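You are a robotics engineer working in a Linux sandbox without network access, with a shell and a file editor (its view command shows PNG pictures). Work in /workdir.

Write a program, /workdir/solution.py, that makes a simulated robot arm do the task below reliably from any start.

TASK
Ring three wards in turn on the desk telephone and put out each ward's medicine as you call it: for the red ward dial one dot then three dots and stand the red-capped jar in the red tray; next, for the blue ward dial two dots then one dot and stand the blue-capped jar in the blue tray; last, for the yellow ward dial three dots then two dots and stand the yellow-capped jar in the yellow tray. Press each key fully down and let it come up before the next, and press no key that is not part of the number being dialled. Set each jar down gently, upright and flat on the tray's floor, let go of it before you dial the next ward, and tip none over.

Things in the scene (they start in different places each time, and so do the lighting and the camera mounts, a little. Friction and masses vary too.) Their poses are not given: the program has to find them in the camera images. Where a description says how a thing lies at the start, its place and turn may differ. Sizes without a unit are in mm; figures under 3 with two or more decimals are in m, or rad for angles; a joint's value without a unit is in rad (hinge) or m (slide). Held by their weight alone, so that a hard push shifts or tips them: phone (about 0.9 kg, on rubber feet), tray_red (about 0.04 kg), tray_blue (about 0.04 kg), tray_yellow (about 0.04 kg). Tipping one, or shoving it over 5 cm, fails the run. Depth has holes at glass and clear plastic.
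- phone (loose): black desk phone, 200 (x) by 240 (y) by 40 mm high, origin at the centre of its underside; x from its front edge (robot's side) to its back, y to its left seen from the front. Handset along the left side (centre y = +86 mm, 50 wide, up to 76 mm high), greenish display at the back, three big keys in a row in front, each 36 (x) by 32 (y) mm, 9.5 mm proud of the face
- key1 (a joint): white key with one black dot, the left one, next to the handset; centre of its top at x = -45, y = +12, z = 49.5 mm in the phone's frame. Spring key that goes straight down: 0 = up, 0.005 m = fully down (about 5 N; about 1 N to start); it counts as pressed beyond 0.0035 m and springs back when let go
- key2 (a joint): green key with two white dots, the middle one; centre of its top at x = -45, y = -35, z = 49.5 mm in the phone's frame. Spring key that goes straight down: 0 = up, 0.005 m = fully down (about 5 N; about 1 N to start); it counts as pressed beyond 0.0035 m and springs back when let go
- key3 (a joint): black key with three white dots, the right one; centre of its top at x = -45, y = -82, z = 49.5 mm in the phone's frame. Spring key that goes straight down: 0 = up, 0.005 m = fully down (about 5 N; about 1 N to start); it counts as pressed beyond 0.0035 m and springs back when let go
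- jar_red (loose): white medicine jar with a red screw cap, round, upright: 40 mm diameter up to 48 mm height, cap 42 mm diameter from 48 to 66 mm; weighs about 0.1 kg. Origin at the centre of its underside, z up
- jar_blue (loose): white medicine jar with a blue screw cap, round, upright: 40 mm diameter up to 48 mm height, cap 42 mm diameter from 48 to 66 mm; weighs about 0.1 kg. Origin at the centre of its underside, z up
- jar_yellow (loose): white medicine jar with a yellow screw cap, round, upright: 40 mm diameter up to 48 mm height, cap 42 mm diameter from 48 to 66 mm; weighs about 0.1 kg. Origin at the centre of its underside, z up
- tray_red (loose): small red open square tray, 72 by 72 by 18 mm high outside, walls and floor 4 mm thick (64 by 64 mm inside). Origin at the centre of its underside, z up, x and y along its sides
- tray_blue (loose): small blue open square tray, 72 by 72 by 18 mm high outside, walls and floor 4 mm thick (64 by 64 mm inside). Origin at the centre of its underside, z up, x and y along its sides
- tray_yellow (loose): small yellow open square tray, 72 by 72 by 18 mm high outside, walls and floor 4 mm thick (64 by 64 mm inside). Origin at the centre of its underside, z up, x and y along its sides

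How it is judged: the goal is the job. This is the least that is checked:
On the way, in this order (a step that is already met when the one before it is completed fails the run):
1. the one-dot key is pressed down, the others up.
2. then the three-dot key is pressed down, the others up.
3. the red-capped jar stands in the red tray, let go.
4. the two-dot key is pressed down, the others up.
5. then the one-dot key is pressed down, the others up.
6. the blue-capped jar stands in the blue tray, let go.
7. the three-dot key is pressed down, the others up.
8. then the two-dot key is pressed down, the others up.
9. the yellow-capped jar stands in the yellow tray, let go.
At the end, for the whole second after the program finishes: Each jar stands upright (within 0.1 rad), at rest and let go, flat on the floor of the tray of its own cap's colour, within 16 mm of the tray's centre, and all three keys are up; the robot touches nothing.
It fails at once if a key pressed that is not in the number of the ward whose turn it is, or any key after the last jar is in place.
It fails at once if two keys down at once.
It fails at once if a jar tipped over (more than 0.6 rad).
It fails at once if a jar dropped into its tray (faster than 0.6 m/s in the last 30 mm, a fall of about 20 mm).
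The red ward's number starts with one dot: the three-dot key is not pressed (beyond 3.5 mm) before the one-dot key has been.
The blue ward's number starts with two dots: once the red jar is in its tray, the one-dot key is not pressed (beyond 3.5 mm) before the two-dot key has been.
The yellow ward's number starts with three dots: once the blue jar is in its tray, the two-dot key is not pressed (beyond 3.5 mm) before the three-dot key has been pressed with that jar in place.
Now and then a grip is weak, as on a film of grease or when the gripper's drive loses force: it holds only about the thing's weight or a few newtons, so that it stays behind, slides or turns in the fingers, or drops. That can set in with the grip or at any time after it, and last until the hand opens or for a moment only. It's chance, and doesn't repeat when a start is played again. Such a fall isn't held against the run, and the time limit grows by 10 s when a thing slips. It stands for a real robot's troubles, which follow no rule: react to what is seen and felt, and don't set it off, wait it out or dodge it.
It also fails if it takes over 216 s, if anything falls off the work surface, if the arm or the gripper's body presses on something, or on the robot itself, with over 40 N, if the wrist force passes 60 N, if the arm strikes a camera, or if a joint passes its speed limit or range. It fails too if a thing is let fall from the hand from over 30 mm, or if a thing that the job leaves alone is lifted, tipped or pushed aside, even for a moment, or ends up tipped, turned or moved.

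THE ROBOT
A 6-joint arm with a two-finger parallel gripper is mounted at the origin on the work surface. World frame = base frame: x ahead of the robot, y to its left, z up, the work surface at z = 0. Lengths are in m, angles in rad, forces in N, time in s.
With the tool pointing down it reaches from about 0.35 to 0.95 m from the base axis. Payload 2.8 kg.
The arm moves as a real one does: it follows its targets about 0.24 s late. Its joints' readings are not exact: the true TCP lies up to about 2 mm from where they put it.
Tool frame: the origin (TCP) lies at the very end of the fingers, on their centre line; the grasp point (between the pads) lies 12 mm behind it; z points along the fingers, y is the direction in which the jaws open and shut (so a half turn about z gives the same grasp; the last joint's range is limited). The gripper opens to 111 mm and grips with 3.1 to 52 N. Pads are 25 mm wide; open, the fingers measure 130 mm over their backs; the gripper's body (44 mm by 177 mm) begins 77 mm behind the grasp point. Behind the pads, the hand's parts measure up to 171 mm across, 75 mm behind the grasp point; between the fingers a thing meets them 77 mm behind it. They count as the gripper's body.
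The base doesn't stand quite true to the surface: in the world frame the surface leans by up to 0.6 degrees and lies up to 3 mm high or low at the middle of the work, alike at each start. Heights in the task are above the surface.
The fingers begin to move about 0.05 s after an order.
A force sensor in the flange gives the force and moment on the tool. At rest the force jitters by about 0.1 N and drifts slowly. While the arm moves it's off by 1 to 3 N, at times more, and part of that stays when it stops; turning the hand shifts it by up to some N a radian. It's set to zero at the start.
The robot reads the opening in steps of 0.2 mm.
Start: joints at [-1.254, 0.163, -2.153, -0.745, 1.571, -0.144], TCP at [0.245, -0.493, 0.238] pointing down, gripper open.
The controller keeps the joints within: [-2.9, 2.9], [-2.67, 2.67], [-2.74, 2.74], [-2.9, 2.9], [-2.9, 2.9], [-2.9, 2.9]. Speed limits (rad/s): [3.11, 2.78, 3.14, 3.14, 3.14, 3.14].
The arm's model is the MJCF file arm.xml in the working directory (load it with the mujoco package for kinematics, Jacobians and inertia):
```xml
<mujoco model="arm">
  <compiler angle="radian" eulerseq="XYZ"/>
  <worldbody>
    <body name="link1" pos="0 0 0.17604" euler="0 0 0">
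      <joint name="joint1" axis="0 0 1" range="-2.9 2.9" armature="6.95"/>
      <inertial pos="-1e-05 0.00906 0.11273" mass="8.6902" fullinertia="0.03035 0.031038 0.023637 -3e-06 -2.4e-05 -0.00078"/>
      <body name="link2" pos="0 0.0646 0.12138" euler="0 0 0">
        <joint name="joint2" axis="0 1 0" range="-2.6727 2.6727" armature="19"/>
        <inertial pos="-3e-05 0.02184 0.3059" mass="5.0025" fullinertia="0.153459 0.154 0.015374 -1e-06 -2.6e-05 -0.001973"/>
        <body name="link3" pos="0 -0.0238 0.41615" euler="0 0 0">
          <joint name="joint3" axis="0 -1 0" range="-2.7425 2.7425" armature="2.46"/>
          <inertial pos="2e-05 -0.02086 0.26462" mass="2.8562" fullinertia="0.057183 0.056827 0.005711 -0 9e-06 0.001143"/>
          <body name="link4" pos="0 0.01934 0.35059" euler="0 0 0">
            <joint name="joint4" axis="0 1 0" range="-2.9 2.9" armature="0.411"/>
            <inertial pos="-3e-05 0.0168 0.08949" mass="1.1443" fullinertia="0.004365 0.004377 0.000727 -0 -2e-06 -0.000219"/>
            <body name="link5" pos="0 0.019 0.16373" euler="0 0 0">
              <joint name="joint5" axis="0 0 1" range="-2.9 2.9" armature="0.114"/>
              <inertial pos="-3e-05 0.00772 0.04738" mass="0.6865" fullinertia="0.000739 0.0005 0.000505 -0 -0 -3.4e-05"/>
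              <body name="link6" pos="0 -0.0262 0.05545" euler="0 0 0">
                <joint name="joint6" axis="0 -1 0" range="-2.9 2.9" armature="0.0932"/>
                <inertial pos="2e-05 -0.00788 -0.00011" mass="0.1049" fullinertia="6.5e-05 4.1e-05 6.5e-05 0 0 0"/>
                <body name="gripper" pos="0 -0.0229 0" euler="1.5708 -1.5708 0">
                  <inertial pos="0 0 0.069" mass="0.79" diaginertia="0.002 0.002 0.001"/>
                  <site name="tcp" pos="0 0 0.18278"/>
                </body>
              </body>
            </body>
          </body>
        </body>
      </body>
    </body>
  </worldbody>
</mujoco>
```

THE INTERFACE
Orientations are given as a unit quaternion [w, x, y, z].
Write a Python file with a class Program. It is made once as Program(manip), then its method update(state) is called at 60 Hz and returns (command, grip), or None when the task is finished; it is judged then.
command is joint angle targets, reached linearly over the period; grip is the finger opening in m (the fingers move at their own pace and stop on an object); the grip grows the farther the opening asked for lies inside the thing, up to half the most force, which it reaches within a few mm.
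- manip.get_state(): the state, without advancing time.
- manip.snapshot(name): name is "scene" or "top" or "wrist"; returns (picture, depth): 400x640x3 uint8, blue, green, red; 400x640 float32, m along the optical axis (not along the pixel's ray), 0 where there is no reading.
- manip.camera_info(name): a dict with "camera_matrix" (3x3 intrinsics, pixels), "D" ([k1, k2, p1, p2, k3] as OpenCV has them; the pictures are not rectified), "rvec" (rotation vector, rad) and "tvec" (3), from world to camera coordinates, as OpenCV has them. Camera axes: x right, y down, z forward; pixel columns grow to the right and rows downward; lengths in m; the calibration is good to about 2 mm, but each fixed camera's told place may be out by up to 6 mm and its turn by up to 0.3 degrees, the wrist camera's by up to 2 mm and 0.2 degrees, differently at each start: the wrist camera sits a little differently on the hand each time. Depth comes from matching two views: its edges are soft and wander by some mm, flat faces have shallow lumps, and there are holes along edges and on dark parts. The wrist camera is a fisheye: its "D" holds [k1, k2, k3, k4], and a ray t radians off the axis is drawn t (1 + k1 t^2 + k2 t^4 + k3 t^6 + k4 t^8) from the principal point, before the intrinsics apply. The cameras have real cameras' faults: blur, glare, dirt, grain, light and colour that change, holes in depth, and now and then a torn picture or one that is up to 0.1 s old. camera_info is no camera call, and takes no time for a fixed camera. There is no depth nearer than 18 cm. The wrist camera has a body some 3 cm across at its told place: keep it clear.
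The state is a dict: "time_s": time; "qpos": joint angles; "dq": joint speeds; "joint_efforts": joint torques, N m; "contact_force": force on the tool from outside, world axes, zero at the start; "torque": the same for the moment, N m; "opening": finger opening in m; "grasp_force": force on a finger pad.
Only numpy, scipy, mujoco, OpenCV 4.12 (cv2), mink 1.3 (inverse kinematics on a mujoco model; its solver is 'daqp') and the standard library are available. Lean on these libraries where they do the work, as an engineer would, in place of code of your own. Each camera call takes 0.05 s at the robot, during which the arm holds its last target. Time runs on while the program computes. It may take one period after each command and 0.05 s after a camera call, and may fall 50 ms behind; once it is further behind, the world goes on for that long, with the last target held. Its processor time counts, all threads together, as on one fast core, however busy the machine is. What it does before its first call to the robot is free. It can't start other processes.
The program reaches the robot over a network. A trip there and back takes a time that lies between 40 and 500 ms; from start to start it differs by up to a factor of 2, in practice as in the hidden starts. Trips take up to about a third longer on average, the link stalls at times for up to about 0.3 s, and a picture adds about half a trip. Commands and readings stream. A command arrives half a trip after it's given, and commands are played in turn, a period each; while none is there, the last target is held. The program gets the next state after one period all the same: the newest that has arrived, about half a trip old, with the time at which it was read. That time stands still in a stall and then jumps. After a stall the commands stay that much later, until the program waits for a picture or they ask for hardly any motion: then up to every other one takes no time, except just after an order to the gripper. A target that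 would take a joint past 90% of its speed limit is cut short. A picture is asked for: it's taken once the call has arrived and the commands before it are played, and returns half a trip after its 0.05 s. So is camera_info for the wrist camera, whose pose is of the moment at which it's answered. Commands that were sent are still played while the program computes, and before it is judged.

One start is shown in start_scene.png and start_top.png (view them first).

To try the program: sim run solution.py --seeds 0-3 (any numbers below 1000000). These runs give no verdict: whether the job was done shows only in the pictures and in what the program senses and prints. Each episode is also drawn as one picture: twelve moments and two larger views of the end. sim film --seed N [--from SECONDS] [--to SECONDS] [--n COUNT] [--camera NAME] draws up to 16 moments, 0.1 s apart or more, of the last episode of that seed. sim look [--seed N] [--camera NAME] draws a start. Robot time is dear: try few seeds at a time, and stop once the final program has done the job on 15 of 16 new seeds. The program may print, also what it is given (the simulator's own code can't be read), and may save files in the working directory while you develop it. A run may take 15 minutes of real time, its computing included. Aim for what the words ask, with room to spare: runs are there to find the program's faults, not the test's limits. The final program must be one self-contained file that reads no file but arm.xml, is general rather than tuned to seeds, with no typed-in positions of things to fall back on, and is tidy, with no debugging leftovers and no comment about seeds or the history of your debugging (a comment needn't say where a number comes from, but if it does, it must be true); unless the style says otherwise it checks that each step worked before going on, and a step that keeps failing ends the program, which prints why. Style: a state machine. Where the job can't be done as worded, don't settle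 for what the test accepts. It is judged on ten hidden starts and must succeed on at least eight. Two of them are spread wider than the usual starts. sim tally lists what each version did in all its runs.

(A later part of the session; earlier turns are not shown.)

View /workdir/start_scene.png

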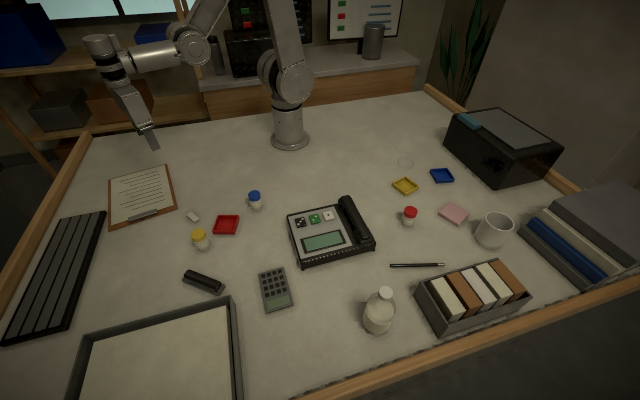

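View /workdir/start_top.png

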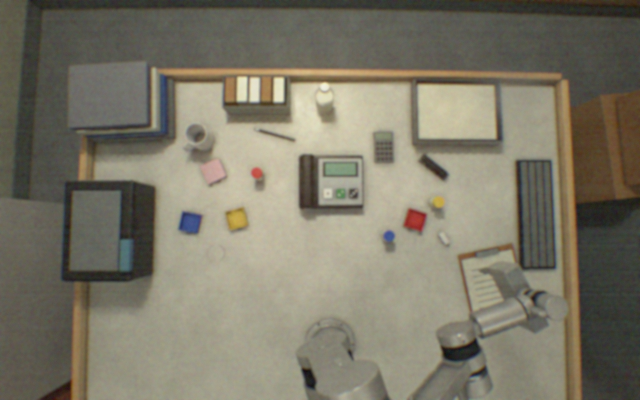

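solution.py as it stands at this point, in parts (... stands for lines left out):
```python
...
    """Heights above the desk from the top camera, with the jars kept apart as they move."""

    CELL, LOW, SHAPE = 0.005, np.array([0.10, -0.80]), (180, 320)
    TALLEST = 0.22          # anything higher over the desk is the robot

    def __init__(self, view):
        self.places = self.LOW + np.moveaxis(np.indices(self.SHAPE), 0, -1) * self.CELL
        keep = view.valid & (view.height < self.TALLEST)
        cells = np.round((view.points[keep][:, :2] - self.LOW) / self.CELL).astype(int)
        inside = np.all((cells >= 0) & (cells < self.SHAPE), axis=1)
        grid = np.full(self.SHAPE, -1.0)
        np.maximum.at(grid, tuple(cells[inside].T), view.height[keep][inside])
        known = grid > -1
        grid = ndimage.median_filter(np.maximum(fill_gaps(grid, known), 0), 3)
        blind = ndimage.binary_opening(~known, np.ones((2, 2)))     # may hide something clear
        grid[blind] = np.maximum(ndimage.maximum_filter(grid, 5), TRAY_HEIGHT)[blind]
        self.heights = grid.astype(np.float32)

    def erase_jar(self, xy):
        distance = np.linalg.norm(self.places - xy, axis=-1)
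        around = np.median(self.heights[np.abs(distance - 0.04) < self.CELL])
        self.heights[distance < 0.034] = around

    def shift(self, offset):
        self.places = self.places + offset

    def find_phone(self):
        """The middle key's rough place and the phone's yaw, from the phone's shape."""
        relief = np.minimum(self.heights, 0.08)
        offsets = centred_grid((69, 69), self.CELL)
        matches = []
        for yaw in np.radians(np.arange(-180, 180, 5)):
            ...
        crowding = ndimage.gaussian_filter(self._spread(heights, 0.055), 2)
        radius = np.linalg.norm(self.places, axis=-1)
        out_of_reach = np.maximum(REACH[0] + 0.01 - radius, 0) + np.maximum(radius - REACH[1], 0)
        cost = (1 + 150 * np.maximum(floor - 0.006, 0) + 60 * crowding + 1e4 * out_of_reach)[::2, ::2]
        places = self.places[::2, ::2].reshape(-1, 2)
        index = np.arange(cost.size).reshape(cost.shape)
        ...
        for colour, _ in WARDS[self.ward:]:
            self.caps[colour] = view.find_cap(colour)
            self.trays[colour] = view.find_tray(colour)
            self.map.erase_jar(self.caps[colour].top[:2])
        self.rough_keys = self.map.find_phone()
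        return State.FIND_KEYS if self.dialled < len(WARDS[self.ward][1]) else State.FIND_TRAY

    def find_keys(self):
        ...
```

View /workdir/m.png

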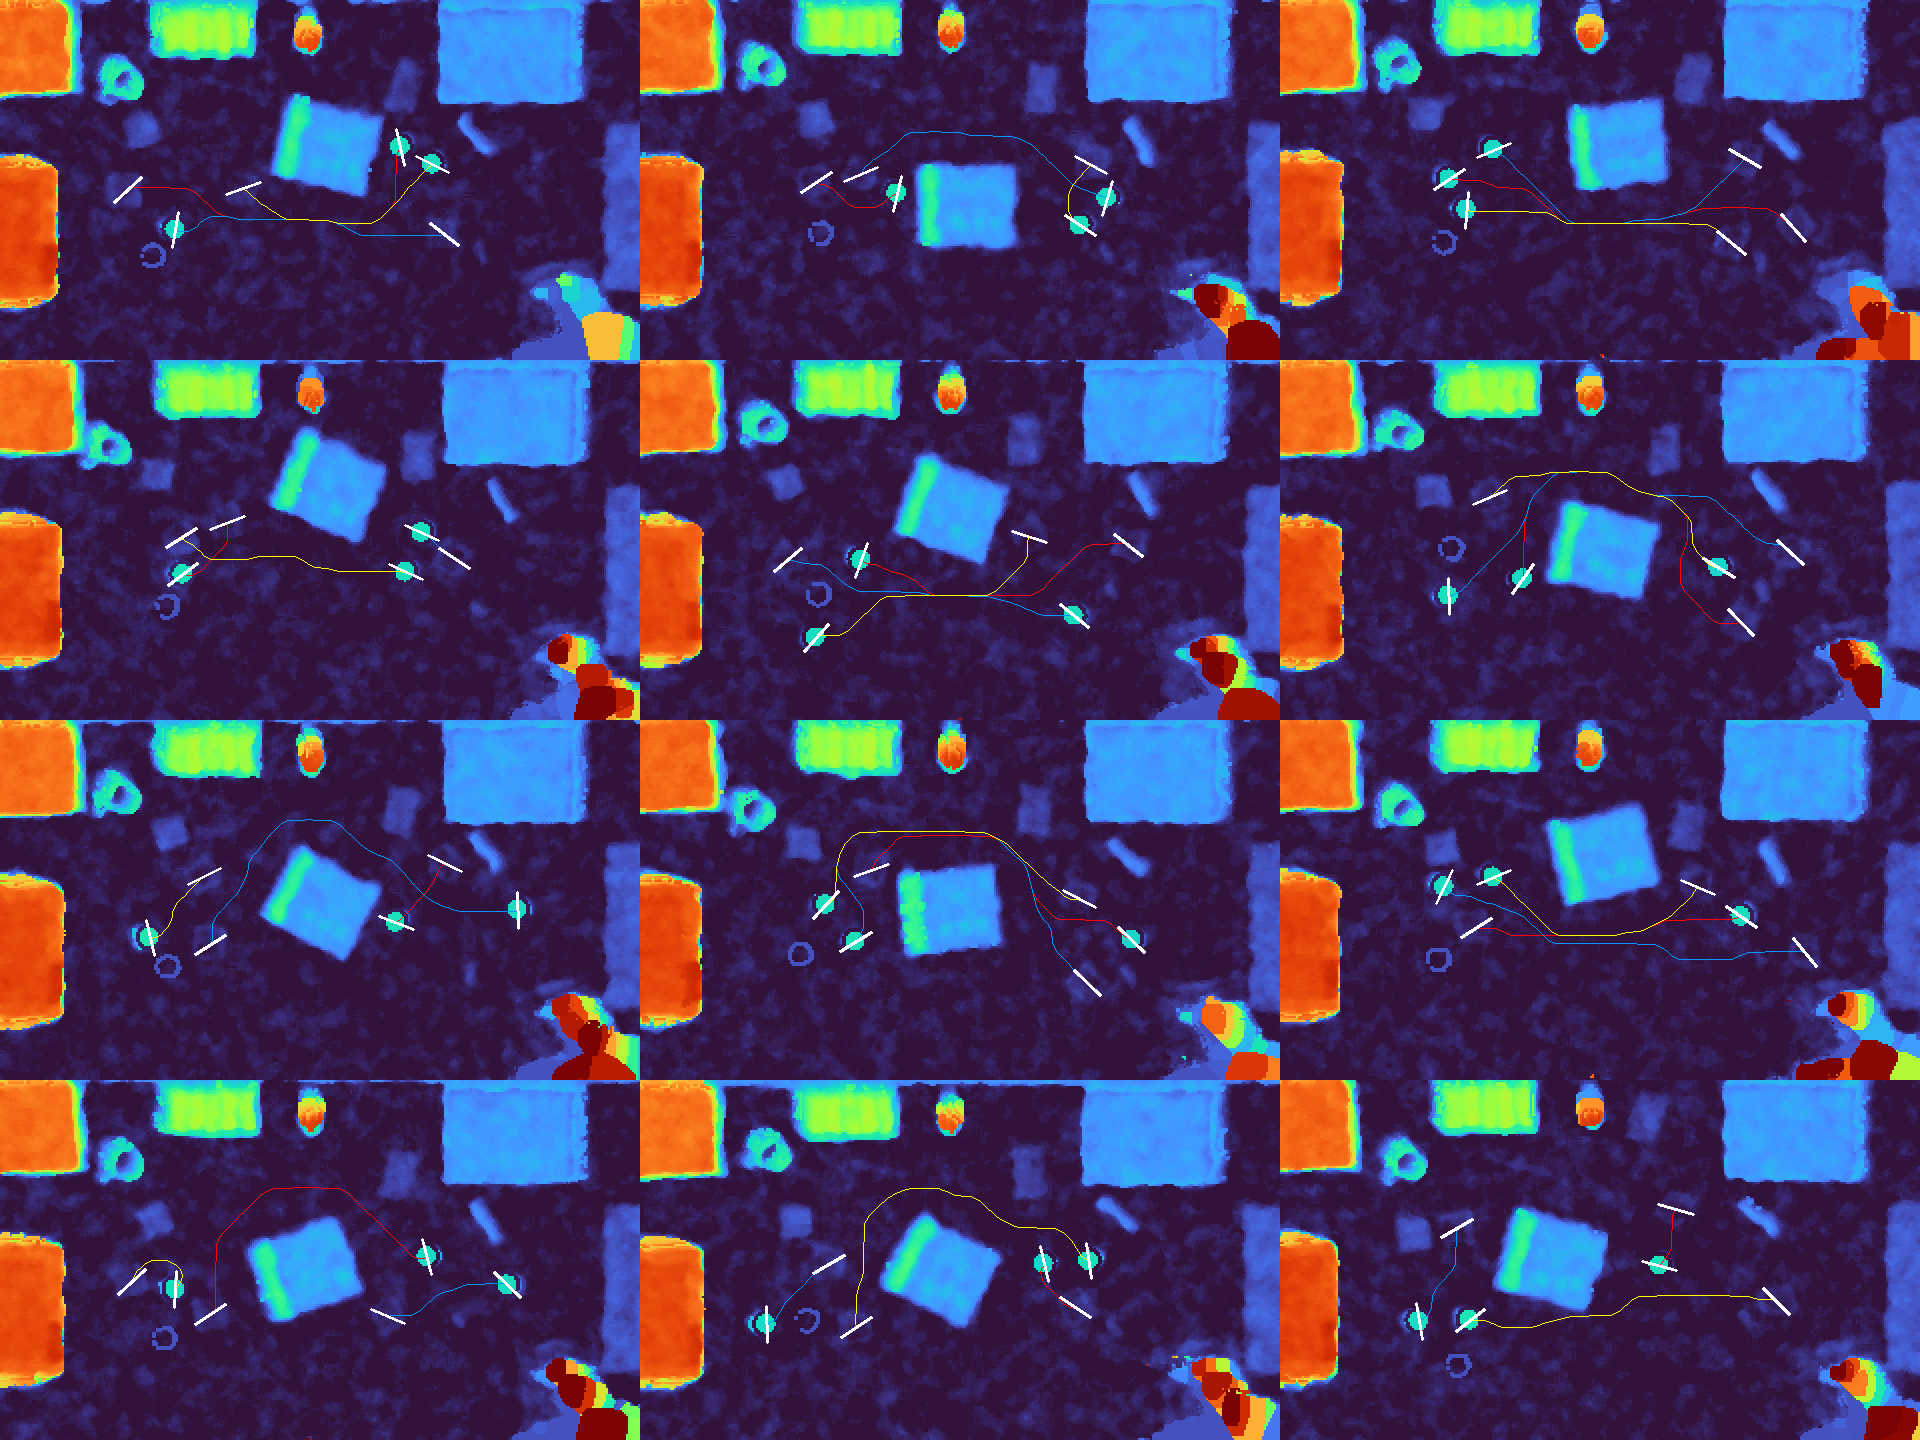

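```bash
cd /workdir; python3 - <<'E'
s=open('solution.py').read()
def rep(a,b):
    global s
    assert s.count(a)==1,a
    s=s.replace(a,b)
rep('''        keep = view.valid & (view.height < self.TALLEST)
''','''        self.camera = view.origin
        keep = view.valid & ~ndimage.binary_dilation(view.height > self.TALLEST, iterations=6)
''')
rep('''        grid = ndimage.median_filter(np.maximum(fill_gaps(grid, known), 0), 3)
''','''        grid = ndimage.median_filter(fill_gaps(grid, known), 3)
        grid[grid < self.NOISE] = 0
''')
rep('''    TALLEST = 0.22          # anything higher over the desk is the robot
''','''    TALLEST = 0.22          # anything higher over the desk is the robot
    NOISE = 0.007           # anything lower is bare desk
''')
a=s.index('    def erase_jar');b=s.index('    def shift')
s=s[:a]+'''    def erase_jar(self, xy):
        """Clear a jar and the patch that it hides from the camera."""
        hidden = xy + (xy - self.camera[:2]) * JAR_HEIGHT / self.camera[2]
        for centre in (xy, hidden):
            self.heights[np.linalg.norm(self.places - centre, axis=-1) < 0.033] = 0

    def add_tray(self, xy):
        """Draw in a tray, whose thin walls the camera's depth blurs away."""
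        under = np.linalg.norm(self.places - xy, axis=-1) < 0.6 * TRAY_SIDE
        self.heights[under] = np.maximum(self.heights[under], TRAY_HEIGHT)

'''+s[b:]
rep('''            self.map.erase_jar(self.caps[colour].top[:2])
''','''            self.map.erase_jar(self.caps[colour].top[:2])
            self.map.add_tray(self.trays[colour][:2])
''')
rep("150 * np.maximum(floor - 0.006, 0)","150 * floor")
open('solution.py','w').write(s)
E
cat solution.py tail.py > dev.py; sim run dev.py --seeds 2
```

```text
seed 2: ran (153.47 s, 0.67 s of it while the program computed)
  peaks (forces smoothed over 0.04 s; joint_speed as a share of its limit): {'wrist_N': 34.1, 'joint_speed': 0.24}
  printed:
    red offset [ 0.3242 -2.6108 -1.4433] lean [-0.0483  0.0106]
    blue offset [ 0.0667 -1.3871 -0.1434] lean [-0.011   0.0053]
    yellow offset [ 0.5864 -0.5753 -0.4126] lean [-0.0138  0.0121]
    All three wards are rung and their jars stand in their trays.
    SURVEY@0 FIND_KEYS@0 PRESS_KEY@3 PRESS_KEY@13 FIND_TRAY@22 FIND_JAR@26 GRASP@31 CARRY@36 SET_DOWN@44 CHECK_JAR@49 FIND_KEYS@53 PRESS_KEY@56 PRESS_KEY@66 FIND_TRAY@74 FIND_JAR@78 GRASP@82 CARRY@86 SET_DOWN@93 CHECK_JAR@99 FIND_KEYS@102 PRESS_KEY@105 PRESS_KEY@115 FIND_TRAY@123 FIND_JAR@127 GRASP@131 CARRY@136 SET_DOWN@142 CHECK_JAR@148 PARK@151 
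    saved 218694_392
seed 2 drawn, picture: /workdir/pics/film_16_2.png
1 run
```

View /workdir/pics/film_16_2.png

```bash
cd /workdir; cat > t5.py <<'E'
import pickle,sys,numpy as np,cv2
np.set_printoptions(precision=2,suppress=True,linewidth=170)
log,shots=pickle.load(open(f'runs/{sys.argv[1]}.pkl','rb'))
for a in sys.argv[3:]:
    t0,t1=map(float,a.split('-'));print()
    for cur,w,st,pose,tcp,g in log[::int(sys.argv[2])]:
        if t0<=st['time_s']<=t1: print(cur,'%.2f cmd %.1f z %.1f'%(st['time_s'],pose[2]*1e3,tcp[2]*1e3),(tcp-pose[:3])[:2]*1e3,st['contact_force'],'%.1f %.1f'%(st['opening']*1e3,st['grasp_force']))
E
python3 t5.py 218694_392 8 5.5-13 33.5-37 44-50.5
python3 -c "
import pickle,cv2,numpy as np
log,sh=pickle.load(open('runs/218694_392.pkl','rb'))
ims=[s[3] for s in sh if s[0] in('GRASP','SET_DOWN')]+[s[3] for s in sh if s[0]=='CHECK_JAR'][::4]
cv2.imwrite('m.png',np.vstack([np.hstack(ims[i:i+2]) for i in (0,2,4,6)]))"
```

View /workdir/m.png

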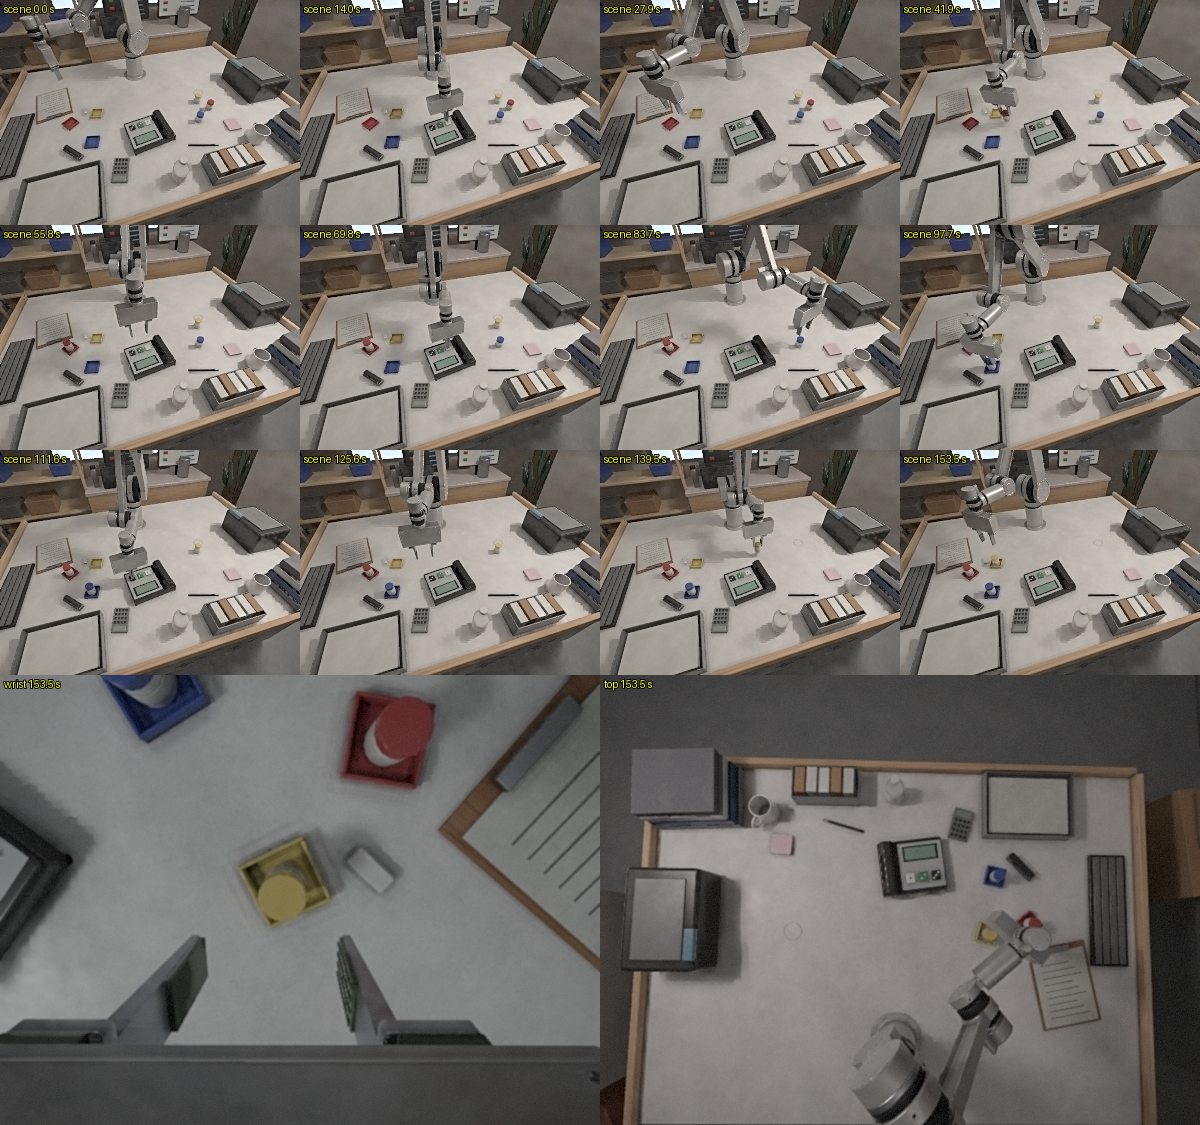

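```text

PRESS_KEY 5.51 cmd 73.4 z 121.3 [  8.21 -18.18] [-1.82  1.77  0.31] 0.4 0.0
PRESS_KEY 5.63 cmd 72.9 z 105.4 [  6.42 -12.31] [-0.57  2.04  0.54] 0.4 0.0
PRESS_KEY 5.77 cmd 72.8 z 89.2 [ 3.98 -6.4 ] [-0.04  1.06  1.08] 0.4 0.0
PRESS_KEY 5.88 cmd 70.2 z 79.6 [ 1.88 -2.89] [0.11 1.09 0.01] 0.4 0.0
PRESS_KEY 6.04 cmd 64.9 z 75.4 [ 0.92 -0.97] [-0.15  2.46  0.26] 0.4 0.0
PRESS_KEY 6.13 cmd 59.9 z 74.9 [ 0.93 -0.63] [-0.21  2.14  0.34] 0.4 0.0
PRESS_KEY 6.31 cmd 58.0 z 72.5 [ 0.86 -0.35] [0.16 1.78 0.16] 0.4 0.0
PRESS_KEY 6.43 cmd 57.9 z 68.0 [ 0.43 -0.18] [-0.08  1.95  0.39] 0.4 0.0
PRESS_KEY 6.56 cmd 57.9 z 63.0 [-0.04 -0.05] [0.02 1.63 0.03] 0.4 0.0
PRESS_KEY 6.70 cmd 57.9 z 59.2 [-0.34  0.04] [ 0.05  2.04 -0.1 ] 0.4 0.0
PRESS_KEY 6.82 cmd 57.9 z 58.5 [-0.18  0.03] [0.4  2.26 0.33] 0.4 0.0
PRESS_KEY 6.96 cmd 57.9 z 58.5 [ 0.09 -0.02] [0.13 2.38 0.37] 0.4 0.0
PRESS_KEY 7.11 cmd 57.8 z 58.3 [ 0.07 -0.01] [-0.08  2.06  0.51] 0.4 0.0
PRESS_KEY 7.23 cmd 57.4 z 58.1 [0.02 0.01] [-0.38  1.89  0.57] 0.4 0.0
PRESS_KEY 7.34 cmd 57.0 z 58.0 [-0.01 -0.  ] [-0.82  2.23  0.27] 0.4 0.0
PRESS_KEY 7.50 cmd 56.6 z 57.9 [0.01 0.01] [-0.53  2.15  0.54] 0.4 0.0
PRESS_KEY 7.62 cmd 56.2 z 57.6 [-0.02  0.01] [-0.39  1.94  0.51] 0.4 0.0
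PRESS_KEY 7.78 cmd 55.8 z 57.1 [-0.07  0.02] [-0.37  2.35  0.13] 0.4 0.0
PRESS_KEY 7.90 cmd 55.4 z 56.8 [-0.08  0.02] [-0.89  2.02  0.02] 0.4 0.0
PRESS_KEY 8.03 cmd 55.0 z 56.4 [-0.1   0.03] [-0.37  2.05  0.61] 0.4 0.0
PRESS_KEY 8.18 cmd 54.6 z 55.9 [-0.12  0.02] [-0.46  1.85  0.43] 0.4 0.0
PRESS_KEY 8.31 cmd 54.2 z 55.6 [-0.12  0.03] [-0.48  2.3   0.19] 0.4 0.0
PRESS_KEY 8.43 cmd 53.8 z 55.2 [-0.15  0.04] [-0.08  1.91  0.61] 0.4 0.0
PRESS_KEY 8.57 cmd 53.4 z 54.8 [-0.15  0.04] [-0.13  1.81  0.29] 0.4 0.0
PRESS_KEY 8.71 cmd 53.0 z 54.3 [-0.18  0.03] [-0.26  1.75  0.04] 0.4 0.0
PRESS_KEY 8.80 cmd 52.6 z 54.1 [-0.19  0.04] [-0.19  1.62  0.24] 0.4 0.0
PRESS_KEY 8.97 cmd 52.2 z 53.6 [-0.22  0.06] [0.01 1.78 0.04] 0.4 0.0
PRESS_KEY 9.09 cmd 51.8 z 53.2 [-0.24  0.06] [-0.14  1.6   0.36] 0.4 0.0
PRESS_KEY 9.24 cmd 51.4 z 52.7 [-0.28  0.06] [-0.02  1.75 -0.  ] 0.4 0.0
PRESS_KEY 9.32 cmd 51.0 z 52.5 [-0.26  0.06] [-0.51  1.69  1.08] 0.4 0.4
PRESS_KEY 9.47 cmd 50.6 z 52.1 [-0.26  0.07] [-0.82  1.93  1.56] 0.4 0.6
PRESS_KEY 9.62 cmd 50.2 z 51.6 [-0.26  0.07] [-0.87  1.8   1.94] 0.4 0.8
PRESS_KEY 9.77 cmd 49.8 z 51.2 [-0.27  0.07] [-0.26  1.99  2.49] 0.4 1.0
PRESS_KEY 9.90 cmd 49.4 z 50.8 [-0.28  0.07] [-0.17  1.91  2.65] 0.4 1.1
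PRESS_KEY 10.02 cmd 49.0 z 50.5 [-0.29  0.06] [0.02 1.74 2.65] 0.4 1.2
PRESS_KEY 10.15 cmd 48.6 z 50.2 [-0.29  0.07] [0.44 1.66 2.8 ] 0.4 1.3
PRESS_KEY 10.30 cmd 48.2 z 49.8 [-0.31  0.08] [1.19 1.5  3.04] 0.4 1.5
PRESS_KEY 10.42 cmd 47.8 z 49.4 [-0.31  0.08] [1.29 1.67 3.6 ] 0.4 1.6
PRESS_KEY 10.57 cmd 47.4 z 49.0 [-0.32  0.08] [2.07 1.42 3.63] 0.4 1.8
PRESS_KEY 10.70 cmd 47.0 z 48.6 [-0.33  0.08] [3.15 1.81 4.09] 0.4 2.0
PRESS_KEY 10.82 cmd 46.6 z 48.2 [-0.35  0.09] [3.45 1.28 4.38] 0.4 2.1
PRESS_KEY 10.97 cmd 46.2 z 47.8 [-0.36  0.09] [3.99 1.25 4.7 ] 0.4 2.3
PRESS_KEY 11.09 cmd 45.8 z 47.5 [-0.33  0.08] [2.12 1.42 8.52] 0.4 4.2
PRESS_KEY 11.22 cmd 45.8 z 47.3 [-0.27  0.07] [-2.92  2.61 14.3 ] 0.4 7.0
PRESS_KEY 11.36 cmd 45.8 z 47.2 [-0.2   0.05] [-8.37  3.   20.38] 0.4 10.0
PRESS_KEY 11.50 cmd 45.8 z 47.0 [-0.12  0.04] [-13.88   3.88  26.83] 0.4 13.1
PRESS_KEY 11.63 cmd 45.8 z 47.0 [0.02 0.02] [-14.08   4.32  27.63] 0.4 13.7
PRESS_KEY 11.76 cmd 45.8 z 46.9 [0.04 0.01] [-15.29   4.57  29.81] 0.4 14.6
PRESS_KEY 11.88 cmd 45.8 z 46.9 [0.04 0.01] [-15.69   4.47  30.1 ] 0.4 14.8
PRESS_KEY 12.03 cmd 45.8 z 46.9 [0.04 0.  ] [-15.92   4.61  30.36] 0.4 14.9
PRESS_KEY 12.16 cmd 45.8 z 46.9 [0.04 0.01] [-16.06   4.57  30.38] 0.4 15.0
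PRESS_KEY 12.28 cmd 47.4 z 46.9 [0.04 0.  ] [-16.16   4.5   30.52] 0.4 15.0
PRESS_KEY 12.43 cmd 53.3 z 46.9 [0.04 0.01] [-16.22   4.35  30.7 ] 0.4 15.0
PRESS_KEY 12.56 cmd 60.0 z 46.9 [0.04 0.01] [-16.18   4.63  30.55] 0.4 15.0
PRESS_KEY 12.66 cmd 66.7 z 46.9 [0.04 0.01] [-16.09   4.61  30.56] 0.4 15.0
PRESS_KEY 12.83 cmd 72.0 z 48.1 [-0.3   0.06] [3.52 1.27 4.6 ] 0.4 2.1
PRESS_KEY 12.95 cmd 72.9 z 51.9 [-0.94  0.2 ] [1.34 1.13 0.82] 0.4 0.6

GRASP 33.64 cmd 90.6 z 92.9 [0.37 0.2 ] [-1.32  2.97  0.45] 69.9 0.0
GRASP 33.77 cmd 87.1 z 92.3 [0.3  0.17] [-1.3   2.62  0.74] 69.9 0.0
GRASP 33.90 cmd 79.3 z 91.6 [0.15 0.1 ] [-1.4   2.27  0.56] 69.9 0.0
GRASP 34.01 cmd 70.0 z 91.1 [0.14 0.08] [-1.05  2.33  0.42] 69.9 0.0
GRASP 34.17 cmd 60.7 z 89.1 [0.31 0.17] [-1.33  2.16  0.57] 69.9 0.0
GRASP 34.30 cmd 52.6 z 83.7 [0.31 0.17] [-0.38  2.63  0.89] 69.9 0.0
GRASP 34.43 cmd 48.6 z 75.2 [0.03 0.03] [-0.65  2.9   0.81] 69.9 0.0
GRASP 34.47 cmd 48.0 z 73.0 [-0.01  0.  ] [-0.8   2.31 -0.08] 69.9 0.0
GRASP 34.70 cmd 48.0 z 57.7 [-0.3  -0.16] [-1.27  2.6  -0.73] 69.9 0.0
GRASP 34.79 cmd 48.0 z 53.3 [-0.53 -0.28] [-1.07  1.69  0.57] 69.9 0.0
GRASP 34.96 cmd 48.0 z 49.7 [-0.44 -0.22] [-1.25  2.45  0.08] 69.9 0.0
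GRASP 35.08 cmd 48.0 z 48.8 [-0.31 -0.16] [-1.53  2.15  0.22] 69.9 0.0
GRASP 35.22 cmd 48.0 z 48.4 [-0.28 -0.13] [-1.07  2.07  0.53] 69.9 0.0
GRASP 35.35 cmd 48.0 z 48.1 [-0.32 -0.15] [-1.04  2.21 -0.06] 69.9 0.0
GRASP 35.50 cmd 48.0 z 47.9 [-0.37 -0.19] [-0.98  2.49  0.13] 56.7 0.0
GRASP 35.64 cmd 48.0 z 47.8 [-0.38 -0.21] [-0.71  2.13  0.88] 41.2 26.0
GRASP 35.76 cmd 48.0 z 47.8 [-0.37 -0.2 ] [-0.97  1.8   0.57] 41.2 26.0
CARRY 36.27 cmd 48.0 z 47.8 [-0.35 -0.19] [-1.27  1.93  1.83] 41.2 26.0
CARRY 36.38 cmd 49.2 z 47.8 [-0.36 -0.19] [-1.18  1.97  2.1 ] 41.2 26.0
CARRY 36.54 cmd 54.5 z 47.8 [-0.35 -0.2 ] [-1.46  1.68  2.68] 41.2 26.0
CARRY 36.67 cmd 63.2 z 47.8 [-0.36 -0.19] [-1.11  1.56  2.59] 41.2 26.0
CARRY 36.79 cmd 72.5 z 47.8 [-0.36 -0.19] [-1.13  1.89  2.46] 41.2 26.0
CARRY 36.92 cmd 81.4 z 48.2 [-0.62 -0.32] [-0.8   2.17 -1.33] 41.2 26.0

SET_DOWN 44.10 cmd 96.0 z 97.0 [0.09 0.01] [ 0.89  0.72 -1.03] 41.2 26.0
SET_DOWN 44.23 cmd 92.2 z 97.0 [ 0.05 -0.02] [ 0.83  0.62 -1.05] 41.2 26.0
SET_DOWN 44.36 cmd 86.0 z 96.8 [0.01 0.03] [ 0.67  0.82 -1.12] 41.2 26.0
SET_DOWN 44.49 cmd 79.3 z 95.2 [-0.29  0.43] [ 0.59  0.08 -0.69] 41.2 26.0
SET_DOWN 44.63 cmd 72.6 z 91.3 [-0.71  1.07] [ 0.26  0.85 -1.22] 41.2 26.0
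SET_DOWN 44.76 cmd 66.0 z 88.2 [-0.    0.03] [ 0.3   0.47 -0.37] 41.2 26.0
SET_DOWN 44.88 cmd 59.9 z 83.8 [ 0.41 -0.59] [-0.68  0.87 -0.6 ] 41.2 26.0
SET_DOWN 45.03 cmd 56.5 z 76.8 [ 0.78 -1.14] [-0.34  0.09 -0.88] 41.2 26.0
SET_DOWN 45.16 cmd 55.8 z 70.9 [ 0.95 -1.41] [ 0.28  0.71 -0.87] 41.2 26.0
SET_DOWN 45.27 cmd 55.8 z 65.5 [ 0.98 -1.45] [-0.59 -0.08 -1.02] 41.2 26.0
SET_DOWN 45.43 cmd 55.8 z 59.1 [ 0.24 -0.35] [-0.09  0.39 -1.13] 41.2 26.0
SET_DOWN 45.49 cmd 55.8 z 57.9 [ 0.13 -0.17] [-0.    0.15 -1.59] 41.2 26.0
SET_DOWN 45.67 cmd 55.8 z 56.7 [ 0.15 -0.23] [ 0.32 -0.27 -1.13] 41.2 26.0
SET_DOWN 45.83 cmd 55.8 z 56.4 [ 0.13 -0.2 ] [ 0.35  0.1  -1.3 ] 41.2 26.0
SET_DOWN 45.96 cmd 55.8 z 56.1 [ 0.08 -0.1 ] [ 0.39  0.21 -1.  ] 41.2 26.0
SET_DOWN 46.09 cmd 55.4 z 56.0 [ 0.04 -0.05] [ 0.43 -0.17 -1.08] 41.2 26.0
SET_DOWN 46.23 cmd 55.0 z 55.9 [ 0.02 -0.02] [ 0.65  0.31 -1.14] 41.2 26.0
SET_DOWN 46.37 cmd 54.6 z 55.8 [ 0.03 -0.04] [ 0.7  -0.19 -1.11] 41.2 26.0
SET_DOWN 46.48 cmd 54.2 z 55.6 [ 0.02 -0.01] [ 0.59 -0.13 -0.7 ] 41.2 26.0
SET_DOWN 46.62 cmd 53.8 z 55.2 [-0.01  0.01] [ 0.27  0.16 -1.38] 41.2 26.0
SET_DOWN 46.76 cmd 53.4 z 54.8 [-0.01  0.03] [ 0.16  0.37 -1.08] 41.2 26.0
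SET_DOWN 46.88 cmd 53.0 z 54.5 [-0.02  0.04] [ 0.49  0.03 -1.13] 41.2 26.0
SET_DOWN 47.00 cmd 52.6 z 54.1 [-0.02  0.06] [ 0.72 -0.33 -0.97] 41.2 26.0
SET_DOWN 47.15 cmd 52.2 z 53.6 [-0.04  0.08] [ 0.27 -0.04 -1.29] 41.2 26.0
SET_DOWN 47.29 cmd 51.8 z 53.2 [-0.05  0.09] [ 0.32 -0.08 -1.31] 41.2 26.0
SET_DOWN 47.39 cmd 51.4 z 52.9 [-0.05  0.1 ] [ 0.33 -0.17 -0.99] 41.2 26.0
SET_DOWN 47.56 cmd 51.0 z 52.4 [-0.07  0.13] [ 0.3  -0.22 -0.77] 41.2 26.0
SET_DOWN 47.69 cmd 50.6 z 52.0 [-0.08  0.15] [ 0.45  0.11 -0.94] 41.2 26.0
SET_DOWN 47.83 cmd 50.2 z 51.5 [-0.1   0.15] [ 0.22 -0.14 -0.85] 41.2 26.0
SET_DOWN 47.96 cmd 49.8 z 51.1 [-0.12  0.18] [ 0.55  0.16 -1.16] 41.2 26.0
SET_DOWN 48.09 cmd 49.4 z 50.7 [-0.12  0.19] [ 0.46  0.17 -0.76] 41.2 26.0
SET_DOWN 48.23 cmd 49.0 z 50.3 [-0.14  0.23] [ 0.41  0.04 -0.98] 41.2 26.0
SET_DOWN 48.35 cmd 48.6 z 49.9 [-0.15  0.24] [ 0.76  0.01 -0.96] 41.2 26.0
SET_DOWN 48.49 cmd 48.2 z 49.5 [-0.17  0.25] [ 0.63 -0.11 -0.63] 41.2 26.0
SET_DOWN 48.62 cmd 47.8 z 49.1 [-0.17  0.28] [ 0.27  0.16 -0.95] 41.2 26.0
SET_DOWN 48.75 cmd 47.4 z 48.9 [-0.06  0.13] [1.14 0.62 2.05] 41.2 26.0
SET_DOWN 48.88 cmd 48.0 z 48.9 [ 0.06 -0.02] [0.7  2.22 6.08] 41.2 26.0
SET_DOWN 49.02 cmd 48.9 z 48.8 [ 0.17 -0.21] [-0.02  2.63  9.43] 41.2 26.0
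SET_DOWN 49.13 cmd 48.9 z 48.8 [ 0.28 -0.37] [-0.74  3.49 12.04] 41.2 26.0
SET_DOWN 49.28 cmd 48.9 z 48.8 [ 0.31 -0.39] [-0.88  3.59 12.23] 41.2 26.0
CHECK_JAR 49.42 cmd 48.9 z 48.8 [ 0.29 -0.38] [-0.95  3.87 12.32] 41.2 26.0
CHECK_JAR 49.53 cmd 48.9 z 48.8 [ 0.3  -0.39] [-0.94  3.51 12.11] 41.2 26.0
CHECK_JAR 49.67 cmd 48.9 z 48.6 [ 0.18 -0.27] [ 0.2   0.86 -0.69] 47.8 0.0
CHECK_JAR 49.83 cmd 48.9 z 48.6 [ 0.2  -0.29] [ 0.2   0.98 -0.36] 65.5 0.0
CHECK_JAR 49.97 cmd 49.3 z 48.6 [ 0.2  -0.29] [ 0.39  0.58 -0.  ] 69.7 0.0
CHECK_JAR 50.08 cmd 54.8 z 48.0 [-0.14  0.23] [ 0.04  0.32 -0.3 ] 69.9 0.0
CHECK_JAR 50.21 cmd 64.1 z 47.8 [-0.26  0.41] [0.18 0.31 0.09] 69.9 0.0
CHECK_JAR 50.36 cmd 73.3 z 47.3 [-0.56  0.85] [0.1  0.58 0.46] 69.9 0.0
CHECK_JAR 50.46 cmd 78.6 z 48.4 [-0.88  1.31] [ 0.79  0.78 -0.57] 69.9 0.0
```

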